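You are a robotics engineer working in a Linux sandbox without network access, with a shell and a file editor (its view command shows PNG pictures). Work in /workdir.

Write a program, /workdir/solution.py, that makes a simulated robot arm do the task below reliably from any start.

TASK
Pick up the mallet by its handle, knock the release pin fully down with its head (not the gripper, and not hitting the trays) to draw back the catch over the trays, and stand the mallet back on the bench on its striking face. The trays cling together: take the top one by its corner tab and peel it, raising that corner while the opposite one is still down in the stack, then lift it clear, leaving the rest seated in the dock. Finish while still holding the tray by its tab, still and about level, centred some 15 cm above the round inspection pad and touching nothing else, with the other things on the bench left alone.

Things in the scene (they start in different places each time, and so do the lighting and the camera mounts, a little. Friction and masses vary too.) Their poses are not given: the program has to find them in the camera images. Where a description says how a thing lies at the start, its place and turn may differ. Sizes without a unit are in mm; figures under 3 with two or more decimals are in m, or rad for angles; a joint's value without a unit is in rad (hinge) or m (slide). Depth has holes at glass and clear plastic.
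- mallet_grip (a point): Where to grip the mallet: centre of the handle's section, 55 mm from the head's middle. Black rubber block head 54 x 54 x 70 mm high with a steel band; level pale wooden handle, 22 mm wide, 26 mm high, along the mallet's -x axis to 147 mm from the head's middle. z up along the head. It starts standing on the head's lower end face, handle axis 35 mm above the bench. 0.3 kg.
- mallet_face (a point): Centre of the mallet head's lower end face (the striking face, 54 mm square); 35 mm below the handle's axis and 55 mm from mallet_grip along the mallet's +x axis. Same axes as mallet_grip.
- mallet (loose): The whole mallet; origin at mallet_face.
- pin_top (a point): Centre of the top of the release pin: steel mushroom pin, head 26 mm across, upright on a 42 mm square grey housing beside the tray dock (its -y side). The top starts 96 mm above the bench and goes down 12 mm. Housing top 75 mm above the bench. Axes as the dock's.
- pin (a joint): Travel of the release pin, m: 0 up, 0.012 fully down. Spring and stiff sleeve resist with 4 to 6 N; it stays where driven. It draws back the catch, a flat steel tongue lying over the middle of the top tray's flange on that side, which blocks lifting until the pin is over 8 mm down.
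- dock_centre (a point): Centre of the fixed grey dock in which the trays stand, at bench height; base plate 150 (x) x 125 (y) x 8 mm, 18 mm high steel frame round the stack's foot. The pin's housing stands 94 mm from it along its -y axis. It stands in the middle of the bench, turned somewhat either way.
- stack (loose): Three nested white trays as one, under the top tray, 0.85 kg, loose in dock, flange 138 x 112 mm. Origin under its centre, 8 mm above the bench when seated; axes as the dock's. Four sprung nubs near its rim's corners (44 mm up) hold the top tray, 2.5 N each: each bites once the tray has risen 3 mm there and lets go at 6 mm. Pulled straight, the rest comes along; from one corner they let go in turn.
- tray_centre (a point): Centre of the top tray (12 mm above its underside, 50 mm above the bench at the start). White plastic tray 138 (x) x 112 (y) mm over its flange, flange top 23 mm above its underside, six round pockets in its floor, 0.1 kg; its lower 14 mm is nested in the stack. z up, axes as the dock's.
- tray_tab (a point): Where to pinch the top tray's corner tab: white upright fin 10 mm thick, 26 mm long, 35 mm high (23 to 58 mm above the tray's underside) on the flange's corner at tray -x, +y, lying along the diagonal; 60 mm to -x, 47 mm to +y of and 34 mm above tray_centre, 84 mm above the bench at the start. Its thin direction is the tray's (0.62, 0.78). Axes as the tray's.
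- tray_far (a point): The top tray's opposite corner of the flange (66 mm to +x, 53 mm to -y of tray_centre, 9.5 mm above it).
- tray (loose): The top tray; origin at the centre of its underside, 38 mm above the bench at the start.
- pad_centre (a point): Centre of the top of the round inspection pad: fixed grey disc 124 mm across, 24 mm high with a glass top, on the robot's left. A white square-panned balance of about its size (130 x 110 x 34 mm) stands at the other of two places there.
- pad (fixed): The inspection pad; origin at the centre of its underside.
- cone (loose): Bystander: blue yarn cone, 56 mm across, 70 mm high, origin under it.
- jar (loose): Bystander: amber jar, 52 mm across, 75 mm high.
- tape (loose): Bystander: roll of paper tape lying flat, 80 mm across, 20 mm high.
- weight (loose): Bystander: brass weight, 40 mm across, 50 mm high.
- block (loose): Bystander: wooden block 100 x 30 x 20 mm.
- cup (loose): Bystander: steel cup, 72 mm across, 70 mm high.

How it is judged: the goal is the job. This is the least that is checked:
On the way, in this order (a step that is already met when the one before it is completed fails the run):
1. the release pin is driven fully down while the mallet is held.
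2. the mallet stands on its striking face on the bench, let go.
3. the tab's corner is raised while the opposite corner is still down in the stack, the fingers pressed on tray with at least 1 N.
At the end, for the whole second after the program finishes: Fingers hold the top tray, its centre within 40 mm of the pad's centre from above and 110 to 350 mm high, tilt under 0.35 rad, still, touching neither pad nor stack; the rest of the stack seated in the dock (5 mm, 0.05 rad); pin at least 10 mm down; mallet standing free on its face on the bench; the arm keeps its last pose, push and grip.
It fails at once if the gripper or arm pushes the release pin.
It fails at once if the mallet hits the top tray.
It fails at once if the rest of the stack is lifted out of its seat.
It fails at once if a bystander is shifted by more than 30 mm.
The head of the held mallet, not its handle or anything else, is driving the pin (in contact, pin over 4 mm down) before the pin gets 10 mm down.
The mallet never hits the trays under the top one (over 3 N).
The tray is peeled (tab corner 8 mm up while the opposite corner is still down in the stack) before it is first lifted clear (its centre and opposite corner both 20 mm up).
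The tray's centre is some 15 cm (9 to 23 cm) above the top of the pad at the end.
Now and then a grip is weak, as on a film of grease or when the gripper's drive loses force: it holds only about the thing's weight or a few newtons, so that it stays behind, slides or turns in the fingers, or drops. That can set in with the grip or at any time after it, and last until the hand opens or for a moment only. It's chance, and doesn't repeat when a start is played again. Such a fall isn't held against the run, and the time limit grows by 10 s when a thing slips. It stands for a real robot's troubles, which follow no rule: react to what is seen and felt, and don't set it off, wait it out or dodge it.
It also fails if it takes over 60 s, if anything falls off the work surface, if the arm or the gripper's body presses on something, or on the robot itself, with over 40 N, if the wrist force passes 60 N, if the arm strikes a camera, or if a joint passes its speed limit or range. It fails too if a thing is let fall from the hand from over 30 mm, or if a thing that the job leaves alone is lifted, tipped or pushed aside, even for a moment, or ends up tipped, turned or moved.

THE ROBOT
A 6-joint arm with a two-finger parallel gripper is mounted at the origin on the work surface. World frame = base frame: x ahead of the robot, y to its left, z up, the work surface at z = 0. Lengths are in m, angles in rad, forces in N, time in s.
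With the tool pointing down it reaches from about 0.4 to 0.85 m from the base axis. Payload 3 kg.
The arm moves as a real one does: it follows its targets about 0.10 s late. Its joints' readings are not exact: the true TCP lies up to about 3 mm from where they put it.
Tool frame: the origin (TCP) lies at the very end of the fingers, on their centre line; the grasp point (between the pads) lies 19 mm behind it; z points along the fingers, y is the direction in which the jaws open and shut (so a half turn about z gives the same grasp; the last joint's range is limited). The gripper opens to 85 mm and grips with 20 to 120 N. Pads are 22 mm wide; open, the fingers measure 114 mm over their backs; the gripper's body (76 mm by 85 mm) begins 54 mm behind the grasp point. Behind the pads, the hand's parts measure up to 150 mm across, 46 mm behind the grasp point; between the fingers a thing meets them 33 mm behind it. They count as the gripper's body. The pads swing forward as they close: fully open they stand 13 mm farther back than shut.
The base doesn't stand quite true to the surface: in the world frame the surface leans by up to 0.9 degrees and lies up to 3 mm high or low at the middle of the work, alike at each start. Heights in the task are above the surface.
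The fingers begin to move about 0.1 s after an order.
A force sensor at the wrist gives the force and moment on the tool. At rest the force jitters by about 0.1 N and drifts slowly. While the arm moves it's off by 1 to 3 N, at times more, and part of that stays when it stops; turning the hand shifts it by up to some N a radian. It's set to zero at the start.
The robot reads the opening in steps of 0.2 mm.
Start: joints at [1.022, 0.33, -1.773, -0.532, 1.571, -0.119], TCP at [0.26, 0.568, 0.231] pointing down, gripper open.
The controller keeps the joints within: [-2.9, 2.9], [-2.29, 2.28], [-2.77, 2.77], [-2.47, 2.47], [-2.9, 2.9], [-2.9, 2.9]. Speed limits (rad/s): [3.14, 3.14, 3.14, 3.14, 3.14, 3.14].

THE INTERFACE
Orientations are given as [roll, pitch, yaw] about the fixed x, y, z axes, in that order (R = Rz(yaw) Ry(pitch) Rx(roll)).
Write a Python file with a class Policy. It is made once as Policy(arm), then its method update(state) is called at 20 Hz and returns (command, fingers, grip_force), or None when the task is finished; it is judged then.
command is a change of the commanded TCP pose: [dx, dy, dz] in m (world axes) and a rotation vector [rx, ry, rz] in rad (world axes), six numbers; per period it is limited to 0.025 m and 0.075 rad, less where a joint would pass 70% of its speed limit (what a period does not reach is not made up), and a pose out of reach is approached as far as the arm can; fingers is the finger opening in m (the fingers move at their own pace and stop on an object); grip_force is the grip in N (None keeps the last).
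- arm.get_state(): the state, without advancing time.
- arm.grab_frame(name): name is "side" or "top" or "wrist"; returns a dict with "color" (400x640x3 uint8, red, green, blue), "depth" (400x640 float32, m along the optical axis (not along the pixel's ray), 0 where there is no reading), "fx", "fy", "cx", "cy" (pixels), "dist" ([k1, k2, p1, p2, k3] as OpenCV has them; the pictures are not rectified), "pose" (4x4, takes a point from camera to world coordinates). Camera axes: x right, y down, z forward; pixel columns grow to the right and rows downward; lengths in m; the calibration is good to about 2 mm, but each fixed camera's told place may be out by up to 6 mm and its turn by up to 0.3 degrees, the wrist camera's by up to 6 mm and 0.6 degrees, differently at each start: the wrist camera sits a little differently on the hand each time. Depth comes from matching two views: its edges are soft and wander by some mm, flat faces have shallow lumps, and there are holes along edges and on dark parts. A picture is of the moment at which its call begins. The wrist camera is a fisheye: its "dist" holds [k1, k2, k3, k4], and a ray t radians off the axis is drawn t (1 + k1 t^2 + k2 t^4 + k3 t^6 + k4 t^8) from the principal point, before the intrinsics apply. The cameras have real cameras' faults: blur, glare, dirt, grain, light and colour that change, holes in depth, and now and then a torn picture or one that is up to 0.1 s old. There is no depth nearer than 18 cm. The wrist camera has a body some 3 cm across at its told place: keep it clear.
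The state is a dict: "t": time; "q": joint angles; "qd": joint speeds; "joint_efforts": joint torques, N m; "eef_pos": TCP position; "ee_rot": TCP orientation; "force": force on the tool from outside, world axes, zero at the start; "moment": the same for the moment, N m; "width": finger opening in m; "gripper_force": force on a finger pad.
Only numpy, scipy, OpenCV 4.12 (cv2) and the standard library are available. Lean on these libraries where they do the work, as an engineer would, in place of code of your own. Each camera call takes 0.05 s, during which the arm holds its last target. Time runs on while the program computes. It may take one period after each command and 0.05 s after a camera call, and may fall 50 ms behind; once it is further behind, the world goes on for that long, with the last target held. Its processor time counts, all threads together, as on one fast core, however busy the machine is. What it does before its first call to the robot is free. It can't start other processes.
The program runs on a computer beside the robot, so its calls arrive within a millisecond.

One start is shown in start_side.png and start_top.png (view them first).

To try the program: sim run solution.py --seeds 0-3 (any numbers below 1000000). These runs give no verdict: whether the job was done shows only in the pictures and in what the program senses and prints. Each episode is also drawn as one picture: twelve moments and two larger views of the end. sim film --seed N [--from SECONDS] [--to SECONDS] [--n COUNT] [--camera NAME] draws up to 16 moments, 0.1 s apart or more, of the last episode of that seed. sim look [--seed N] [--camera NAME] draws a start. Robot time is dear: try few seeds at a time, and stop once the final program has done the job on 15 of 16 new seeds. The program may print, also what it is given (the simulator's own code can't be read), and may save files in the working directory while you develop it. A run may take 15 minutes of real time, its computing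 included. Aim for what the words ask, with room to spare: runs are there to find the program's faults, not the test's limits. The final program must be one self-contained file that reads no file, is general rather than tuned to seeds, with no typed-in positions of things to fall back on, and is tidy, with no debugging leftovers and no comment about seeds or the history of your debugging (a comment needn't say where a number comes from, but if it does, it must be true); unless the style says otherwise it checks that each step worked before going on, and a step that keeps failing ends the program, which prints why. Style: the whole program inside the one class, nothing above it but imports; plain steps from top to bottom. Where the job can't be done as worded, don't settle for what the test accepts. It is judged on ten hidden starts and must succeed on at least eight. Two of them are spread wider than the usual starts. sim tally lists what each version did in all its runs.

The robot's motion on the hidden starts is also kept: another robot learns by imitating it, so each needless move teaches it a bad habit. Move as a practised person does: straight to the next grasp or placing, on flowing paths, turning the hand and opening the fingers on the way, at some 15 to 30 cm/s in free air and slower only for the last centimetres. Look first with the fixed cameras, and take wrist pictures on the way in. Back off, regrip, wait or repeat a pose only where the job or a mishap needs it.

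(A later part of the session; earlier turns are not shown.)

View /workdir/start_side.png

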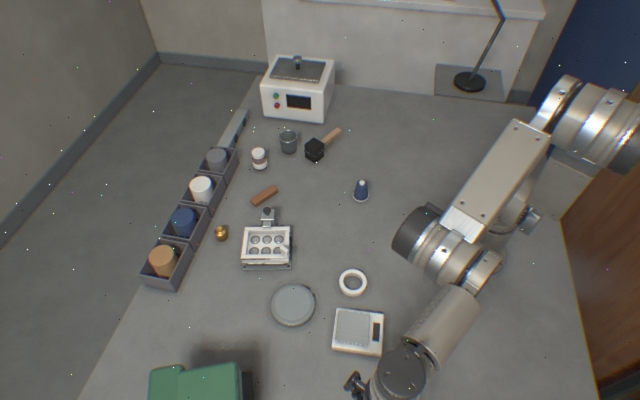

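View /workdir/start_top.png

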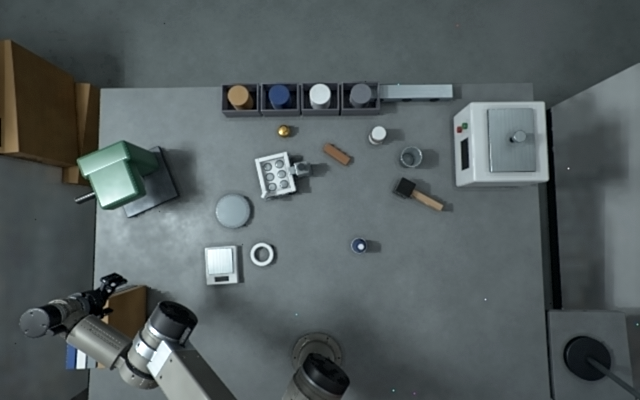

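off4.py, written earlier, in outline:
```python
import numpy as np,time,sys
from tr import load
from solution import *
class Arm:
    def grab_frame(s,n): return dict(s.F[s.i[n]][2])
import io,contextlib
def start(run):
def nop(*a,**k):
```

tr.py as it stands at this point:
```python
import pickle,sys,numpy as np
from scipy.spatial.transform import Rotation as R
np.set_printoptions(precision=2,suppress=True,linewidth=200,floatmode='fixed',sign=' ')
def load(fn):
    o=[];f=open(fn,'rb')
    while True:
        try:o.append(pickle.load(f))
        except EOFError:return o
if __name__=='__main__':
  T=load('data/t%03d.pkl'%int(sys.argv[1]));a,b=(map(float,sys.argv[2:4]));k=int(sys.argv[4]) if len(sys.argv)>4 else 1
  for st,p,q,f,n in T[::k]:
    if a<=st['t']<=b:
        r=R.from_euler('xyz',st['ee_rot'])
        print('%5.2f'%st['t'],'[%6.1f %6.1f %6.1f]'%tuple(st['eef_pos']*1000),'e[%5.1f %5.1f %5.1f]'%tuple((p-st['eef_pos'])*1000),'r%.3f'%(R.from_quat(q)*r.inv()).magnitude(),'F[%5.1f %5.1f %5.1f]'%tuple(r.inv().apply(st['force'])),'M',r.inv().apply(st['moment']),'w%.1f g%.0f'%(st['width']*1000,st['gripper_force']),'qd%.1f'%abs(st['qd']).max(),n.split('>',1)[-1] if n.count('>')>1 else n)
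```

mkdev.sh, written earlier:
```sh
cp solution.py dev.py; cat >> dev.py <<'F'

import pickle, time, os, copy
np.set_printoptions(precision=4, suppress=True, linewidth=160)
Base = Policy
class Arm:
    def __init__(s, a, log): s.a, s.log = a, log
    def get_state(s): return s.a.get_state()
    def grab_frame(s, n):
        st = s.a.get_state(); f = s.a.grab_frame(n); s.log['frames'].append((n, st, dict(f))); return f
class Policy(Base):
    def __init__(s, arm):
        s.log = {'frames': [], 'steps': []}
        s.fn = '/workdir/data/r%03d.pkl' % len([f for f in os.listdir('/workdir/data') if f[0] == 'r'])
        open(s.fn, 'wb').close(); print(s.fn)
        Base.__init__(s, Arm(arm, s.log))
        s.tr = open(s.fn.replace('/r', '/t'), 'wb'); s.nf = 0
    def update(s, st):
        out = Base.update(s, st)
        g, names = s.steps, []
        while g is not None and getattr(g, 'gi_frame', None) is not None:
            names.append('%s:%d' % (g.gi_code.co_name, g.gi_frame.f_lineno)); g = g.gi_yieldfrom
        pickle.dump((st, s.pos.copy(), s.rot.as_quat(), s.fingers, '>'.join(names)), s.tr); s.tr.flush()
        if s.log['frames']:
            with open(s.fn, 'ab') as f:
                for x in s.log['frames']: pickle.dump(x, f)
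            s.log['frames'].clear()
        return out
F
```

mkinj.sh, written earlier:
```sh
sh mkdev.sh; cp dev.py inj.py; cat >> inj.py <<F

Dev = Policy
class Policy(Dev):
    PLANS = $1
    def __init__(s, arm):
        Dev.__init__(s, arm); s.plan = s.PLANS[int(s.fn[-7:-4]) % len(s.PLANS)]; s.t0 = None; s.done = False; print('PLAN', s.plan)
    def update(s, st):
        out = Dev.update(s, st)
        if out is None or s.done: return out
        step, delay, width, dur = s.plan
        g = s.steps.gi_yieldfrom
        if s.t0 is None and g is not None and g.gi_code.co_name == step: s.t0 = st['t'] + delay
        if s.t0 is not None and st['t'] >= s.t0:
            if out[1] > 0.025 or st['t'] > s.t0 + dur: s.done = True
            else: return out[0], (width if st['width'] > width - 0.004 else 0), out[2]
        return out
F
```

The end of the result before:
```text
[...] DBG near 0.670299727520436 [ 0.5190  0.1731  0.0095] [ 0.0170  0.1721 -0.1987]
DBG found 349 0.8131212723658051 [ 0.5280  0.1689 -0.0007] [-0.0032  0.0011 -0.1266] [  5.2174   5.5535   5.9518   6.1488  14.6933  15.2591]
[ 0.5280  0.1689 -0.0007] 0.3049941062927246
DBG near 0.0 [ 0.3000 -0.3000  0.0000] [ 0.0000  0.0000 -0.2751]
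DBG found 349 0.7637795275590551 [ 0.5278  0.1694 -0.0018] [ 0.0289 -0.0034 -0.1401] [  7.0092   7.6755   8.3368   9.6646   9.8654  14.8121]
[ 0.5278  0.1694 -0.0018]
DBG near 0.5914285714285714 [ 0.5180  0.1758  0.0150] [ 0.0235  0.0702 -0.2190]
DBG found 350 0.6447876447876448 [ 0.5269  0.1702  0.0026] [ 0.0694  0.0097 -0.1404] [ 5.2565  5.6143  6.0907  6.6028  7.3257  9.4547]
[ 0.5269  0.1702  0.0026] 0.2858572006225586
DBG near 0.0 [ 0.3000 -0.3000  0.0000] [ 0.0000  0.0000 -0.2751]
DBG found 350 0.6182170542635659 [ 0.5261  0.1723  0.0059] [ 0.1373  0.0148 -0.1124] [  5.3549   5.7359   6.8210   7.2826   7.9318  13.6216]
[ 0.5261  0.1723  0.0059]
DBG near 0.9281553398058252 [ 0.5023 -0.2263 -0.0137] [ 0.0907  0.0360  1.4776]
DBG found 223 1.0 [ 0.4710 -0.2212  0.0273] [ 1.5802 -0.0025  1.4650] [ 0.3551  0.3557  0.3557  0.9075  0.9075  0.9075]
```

```bash
cd /workdir; cat > off5.py <<'E'
from off4 import *
p,arm,F=start(13)
for i,x in enumerate(F):
    if x[0]=='wrist' and x[1]['t']>24:
        arm.i={'wrist':i};p.state=x[1];c=p.cloud('wrist');L=p.dock[0].inv().apply(c-p.dock[1])*1000
        k=(abs(L[:,0])<70)&(abs(L[:,1])<57)
        if k.sum()>200: print(i,k.sum(),np.histogram(L[k,2],np.arange(30,66,2)))
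E
python3 off5.py; sh mkdev.sh; sed -i 's/for x in s.log\[.frames.\]: pickle.dump(x, f)/[pickle.dump(x, f) for x in s.log["frames"] if f.tell() < 55e6]/' mkdev.sh; sh mkinj.sh "[('present_tray',0.9,0.0104,0.15),('present_tray',0.75,0.01003,9),('knock_pin',0.3,0.02199,9)]"; rm data/r00[0-9].pkl; for i in 0 1 2 3 4 5 6 7 8 9; do touch data/r00$i.pkl; done; sim run inj.py --seeds 16-18 | grep -v -e shift -e '^ *\[' -e 'DBG pad' -e search -e reach
```

```text
19 1455 (array([   0,    1,   15,   31,    7,  488,  409,   40,   41,   45,  128,   63,    0,    0,    0,    0,    0]), array([ 30,  32,  34,  36,  38,  40,  42,  44,  46,  48,  50,  52,  54,  56,  58,  60,  62,  64]))
seed 16: ran (24.97 s, 0.47 s of it while the program computed)
  peaks (forces smoothed over 0.04 s; joint_speed as a share of its limit): {'wrist_N': 22.24, 'joint_speed': 0.43}
  printed:
    /workdir/data/r018.pkl
    PLAN ('present_tray', 0.9, 0.0104, 0.15)
    DBG pitch 0.0008686932017948866 0.028959977398363708 30 30
    DBG depth 0.01127346718258991
    DBG pitch -0.004087588492077857 0.029270399117176625 29 30
    DBG stand 0.9918533604887984 [ 0.0017  0.0012 -0.0005] 0.024303768844877977
    14.4 s: the grip has gone weak
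    DBG sag 0 0
    DBG sag 0 0
    18.1 s: the grip has gone weak
    DBG lay [0.4775 0.1875 0.    ] 0.10606601717798214
    18.3 s: the thing has slipped out of the fingers
    DBG near 0.6925287356321839 [0.5248 0.2105 0.019 ] [ 0.005   0.0072 -0.3785]
    DBG found 406 0.719327731092437 [0.5532 0.2044 0.0005] [ 0.0125  0.0043 -0.7223] [ 4.1214  5.3009  6.6282  6.7632 16.3245 16.3289]
    DBG sag 0 0
    DBG sag 0 0
    DBG final 0.6138888888888889 [-0.0037 -0.0046 -0.0018] 0.03482181453141085
    23.7 s: pin down, mallet standing, tray held over the pad
seed 17: ran (28.78 s, 0.78 s of it while the program computed)
  peaks (forces smoothed over 0.04 s; joint_speed as a share of its limit): {'wrist_N': 19.53, 'joint_speed': 0.32}
  printed:
    /workdir/data/r017.pkl
    PLAN ('knock_pin', 0.3, 0.02199, 9)
    6.7 s: the grip has gone weak
    DBG near 0.0 [ 0.4111 -0.2705 -0.    ] [0.    0.    1.982]
    DBG found 314 0.7448630136986302 [ 0.5374 -0.3648 -0.0006] [-0.0083 -0.0163  2.2984] [4.6628 4.663  4.663  8.3602 8.3764 8.5811]
    DBG pitch 0.005352153909210646 0.027515150679639888 30 30
    DBG depth 0.010995283883126941
    DBG pitch 0.00596580960852635 0.02750019380680697 30 30
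    DBG stand 0.9955489614243324 [-0.0001  0.0029 -0.0006] 0.0058338829702117906
    DBG sag 0 0
    DBG sag 0 0
    DBG sag 0 0
    DBG final 0.6957983193277311 [-0.0026  0.0045 -0.0002] 0.01286100349509797
    27.5 s: pin down, mallet standing, tray held over the pad
seed 18: ran (29.0 s, 0.8 s of it while the program computed)
  peaks (forces smoothed over 0.04 s; joint_speed as a share of its limit): {'wrist_N': 19.97, 'joint_speed': 0.39}
  printed:
    /workdir/data/r016.pkl
    PLAN ('present_tray', 0.75, 0.01003, 9)
    DBG pitch 0.0068558908444109785 0.028687853116074528 30 30
    DBG depth 0.013374407501161867
    DBG pitch 0.009513692856919472 0.028511015898010084 30 30
    DBG stand 0.990234375 [-0.0007  0.0006 -0.0004] 0.002692019512643523
    DBG sag 0 0
    DBG sag 0 0
    17.2 s: the grip has gone weak
    DBG lay [0.4425 0.1625 0.    ] 0.08
    DBG near 0.8568807339449541 [0.4732 0.188  0.0113] [ 0.0646  0.1517 -0.3667]
    DBG found 455 0.7913533834586466 [0.4742 0.1854 0.0109] [ 0.0418  0.1572 -0.5047] [ 3.9123  3.9124 11.7527 12.0104 12.0721 13.872 ]
    DBG sag 0 0
    DBG sag 0 0
    DBG final 0.6746987951807228 [-0.002   0.0021  0.0013] 0.03279533658685784
    27.7 s: pin down, mallet standing, tray held over the pad
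seed 16 drawn, picture: /workdir/pics/film_22_16.png
seed 17 drawn, picture: /workdir/pics/film_22_17.png
seed 18 drawn, picture: /workdir/pics/film_22_18.png
3 run
```

```bash
cd /workdir; sim film --seed 18 --from 16.8 --to 25 --n 16 --camera top; sim film --seed 17 --from 6.4 --to 13 --n 12 --camera side; python3 tr.py 17 6.5 12 4 | cut -c1-150; sim tally
```

```text
picture: /workdir/pics/part_0_18.png
picture: /workdir/pics/part_1_17.png
 6.50 [ 453.6 -294.3  133.8] e[ 23.1  29.4   4.6] r0.006 F[  1.4   1.4   2.3] M [-0.09  0.13 -0.04] w20.6 g98 qd0.4 knock_pin:134>go:478
 6.70 [ 488.1 -252.6  140.8] e[  6.0   9.6   5.7] r0.010 F[ -2.3  -5.0   1.4] M [ 0.47 -0.27 -0.04] w22.0 g0 qd0.4 recover_mallet:234>go:478
 6.90 [ 492.7 -243.4  150.0] e[-14.3 -19.1  12.5] r0.005 F[ -0.3  -2.1   0.2] M [ 0.09 -0.08 -0.02] w22.0 g0 qd0.3 recover_mallet:235>go:478
 7.10 [ 473.7 -272.2  166.8] e[-22.9 -24.9   1.7] r0.009 F[ -0.2   0.7   0.2] M [-0.04 -0.01 -0.02] w22.0 g0 qd0.4 recover_mallet:235>go:478
 7.30 [ 450.3 -304.4  172.4] e[-16.6 -14.3 -13.9] r0.011 F[  0.8  -0.9  -1.9] M [-0.02  0.04 -0.01] w22.0 g0 qd0.3 recover_mallet:236>go:478
 7.50 [ 434.5 -321.7  153.3] e[ -4.3  -1.7 -34.3] r0.009 F[  0.0  -0.2  -0.9] M [-0.07 -0.00 -0.02] w22.0 g0 qd0.7 recover_mallet:236>go:478
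 7.70 [ 433.1 -323.9  113.8] e[ -1.5   2.1 -23.9] r0.008 F[  0.5   0.4   0.9] M [-0.01 -0.05 -0.03] w22.0 g0 qd0.6 recover_mallet:236>go:478
 7.90 [ 433.3 -324.0   90.2] e[ -1.2   2.6 -11.4] r0.007 F[  0.8  -0.5   0.3] M [-0.03 -0.02 -0.01] w22.0 g0 qd0.3 recover_mallet:237>go:478
 8.10 [ 432.3 -323.1   78.8] e[ -0.1   1.7  -8.0] r0.004 F[  0.8  -0.4  -0.4] M [-0.02 -0.03 -0.01] w22.0 g0 qd0.2 recover_mallet:237>go:478
 8.30 [ 431.7 -322.5   69.5] e[  0.5   1.2  -6.7] r0.002 F[  1.0  -0.4  -0.4] M [-0.03 -0.04 -0.02] w22.0 g0 qd0.1 recover_mallet:237>go:478
 8.50 [ 432.2 -321.5   61.0] e[  0.2   0.2  -6.2] r0.001 F[  0.3  -0.0  -0.2] M [-0.02 -0.03 -0.02] w22.0 g0 qd0.1 recover_mallet:237>go:478
 8.70 [ 432.5 -321.0   52.9] e[ -0.0  -0.2  -6.1] r0.001 F[  0.3  -0.6   0.2] M [-0.02 -0.02 -0.01] w22.0 g0 qd0.1 recover_mallet:237>go:478
 8.90 [ 432.5 -320.8   44.8] e[  0.0  -0.4  -6.0] r0.001 F[  0.3   0.0  -0.4] M [-0.01 -0.02 -0.03] w22.0 g0 qd0.1 recover_mallet:237>go:478
 9.10 [ 432.3 -320.4   36.5] e[  0.4  -0.7  -5.7] r0.000 F[  1.2  -0.2   0.0] M [-0.02 -0.03 -0.02] w22.0 g0 qd0.1 recover_mallet:237>go:478
 9.30 [ 431.7 -319.8   28.0] e[  1.0  -1.3  -5.2] r0.002 F[  0.5  -0.3  -0.4] M [-0.02 -0.01 -0.00] w22.0 g0 qd0.1 recover_mallet:237>go:478
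 9.50 [ 431.0 -318.9   19.4] e[  1.9  -2.1  -4.5] r0.004 F[  0.0   0.2   0.3] M [-0.01 -0.04 -0.00] w22.0 g0 qd0.1 recover_mallet:237>go:478
 9.70 [ 432.1 -320.0   14.4] e[  0.7  -1.0  -0.1] r0.001 F[  0.8  -0.0   0.3] M [ 0.00 -0.02 -0.03] w22.0 g0 qd0.0 recover_mallet:240>let_go:383>wait:
 9.90 [ 432.6 -320.5   14.6] e[  0.1  -0.6   7.2] r0.000 F[  1.1   0.0   0.0] M [ 0.01 -0.03 -0.03] w43.9 g0 qd0.0 recover_mallet:243>find_again:303>g
10.10 [ 434.4 -322.2   31.5] e[ -2.1   0.9  34.3] r0.005 F[ -0.2  -0.2   1.6] M [-0.02 -0.02 -0.02] w43.9 g0 qd0.6 recover_mallet:243>find_again:303>g
10.30 [ 433.5 -321.2   79.6] e[ -1.7  -0.3  32.2] r0.002 F[ -0.5   0.3   0.2] M [-0.06 -0.08 -0.01] w43.9 g0 qd0.9 recover_mallet:243>find_again:303>g
10.50 [ 432.9 -320.7  119.4] e[ -1.4  -1.0  18.5] r0.002 F[  0.8  -0.1  -0.3] M [-0.01 -0.05 -0.03] w43.9 g0 qd0.6 recover_mallet:243>find_again:303>g
10.70 [ 432.7 -320.5  139.6] e[ -1.3  -1.2   4.7] r0.001 F[  0.9  -0.0  -0.4] M [ 0.01 -0.02 -0.03] w43.9 g0 qd0.2 recover_mallet:243>find_again:304>s
10.95 [ 432.2 -320.0  148.0] e[ -1.1  -1.8  21.3] r0.001 F[  0.2   0.0   0.8] M [-0.03 -0.02 -0.02] w43.9 g0 qd0.3 recover_mallet:243>find_again:311>g
11.15 [ 432.4 -320.2  183.6] e[ -1.8  -1.9  30.0] r0.000 F[  0.3  -0.5  -0.1] M [-0.01 -0.01 -0.03] w43.9 g0 qd0.8 recover_mallet:243>find_again:311>g
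11.35 [ 432.4 -320.2  222.9] e[ -2.1  -2.0  15.8] r0.002 F[  1.7   0.0  -0.2] M [-0.02 -0.03 -0.03] w43.9 g0 qd0.5 recover_mallet:243>find_again:311>g
11.55 [ 432.2 -320.0  242.0] e[ -1.9  -2.3   2.3] r0.003 F[  0.4  -0.2  -0.7] M [-0.04 -0.02 -0.02] w43.9 g0 qd0.2 recover_mallet:243>find_again:313>w
11.75 [ 431.1 -320.9  244.5] e[  1.0  -2.5  -1.5] r0.011 F[  0.7  -0.2  -0.1] M [-0.02 -0.04 -0.03] w43.9 g0 qd0.0 grasp_mallet:119>reach_for:346>go:4
version 1, probe.py: 2 runs, on seeds 0-1; peak wrist force 0 N, highest fall 0 mm, largest shift of a thing to be left alone 0 mm
version 2, dev.py: 1 runs, on seeds 0; peak wrist force 64 N, highest fall 0 mm, largest shift of a thing to be left alone 0 mm
version 3, dev.py: 2 runs, on seeds 1-2; peak wrist force 20 N, highest fall 0 mm, largest shift of a thing to be left alone 0 mm
version 4, dev.py: 4 runs, on seeds 3-6; peak wrist force 25 N, highest fall 0 mm, largest shift of a thing to be left alone 0 mm
version 5, dev.py: 6 runs, on seeds 6-11; peak wrist force 33 N, highest fall 0 mm, largest shift of a thing to be left alone 0 mm
version 6, inj.py: 4 runs, on seeds 12-15; peak wrist force 22 N, highest fall 82 mm, largest shift of a thing to be left alone 0 mm
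version 7, inj.py: 3 runs, on seeds 16-18; peak wrist force 22 N, highest fall 100 mm, largest shift of a thing to be left alone 0 mm
The program as it stands hasn't run.
```

View /workdir/pics/part_0_18.png

View /workdir/pics/part_1_17.png

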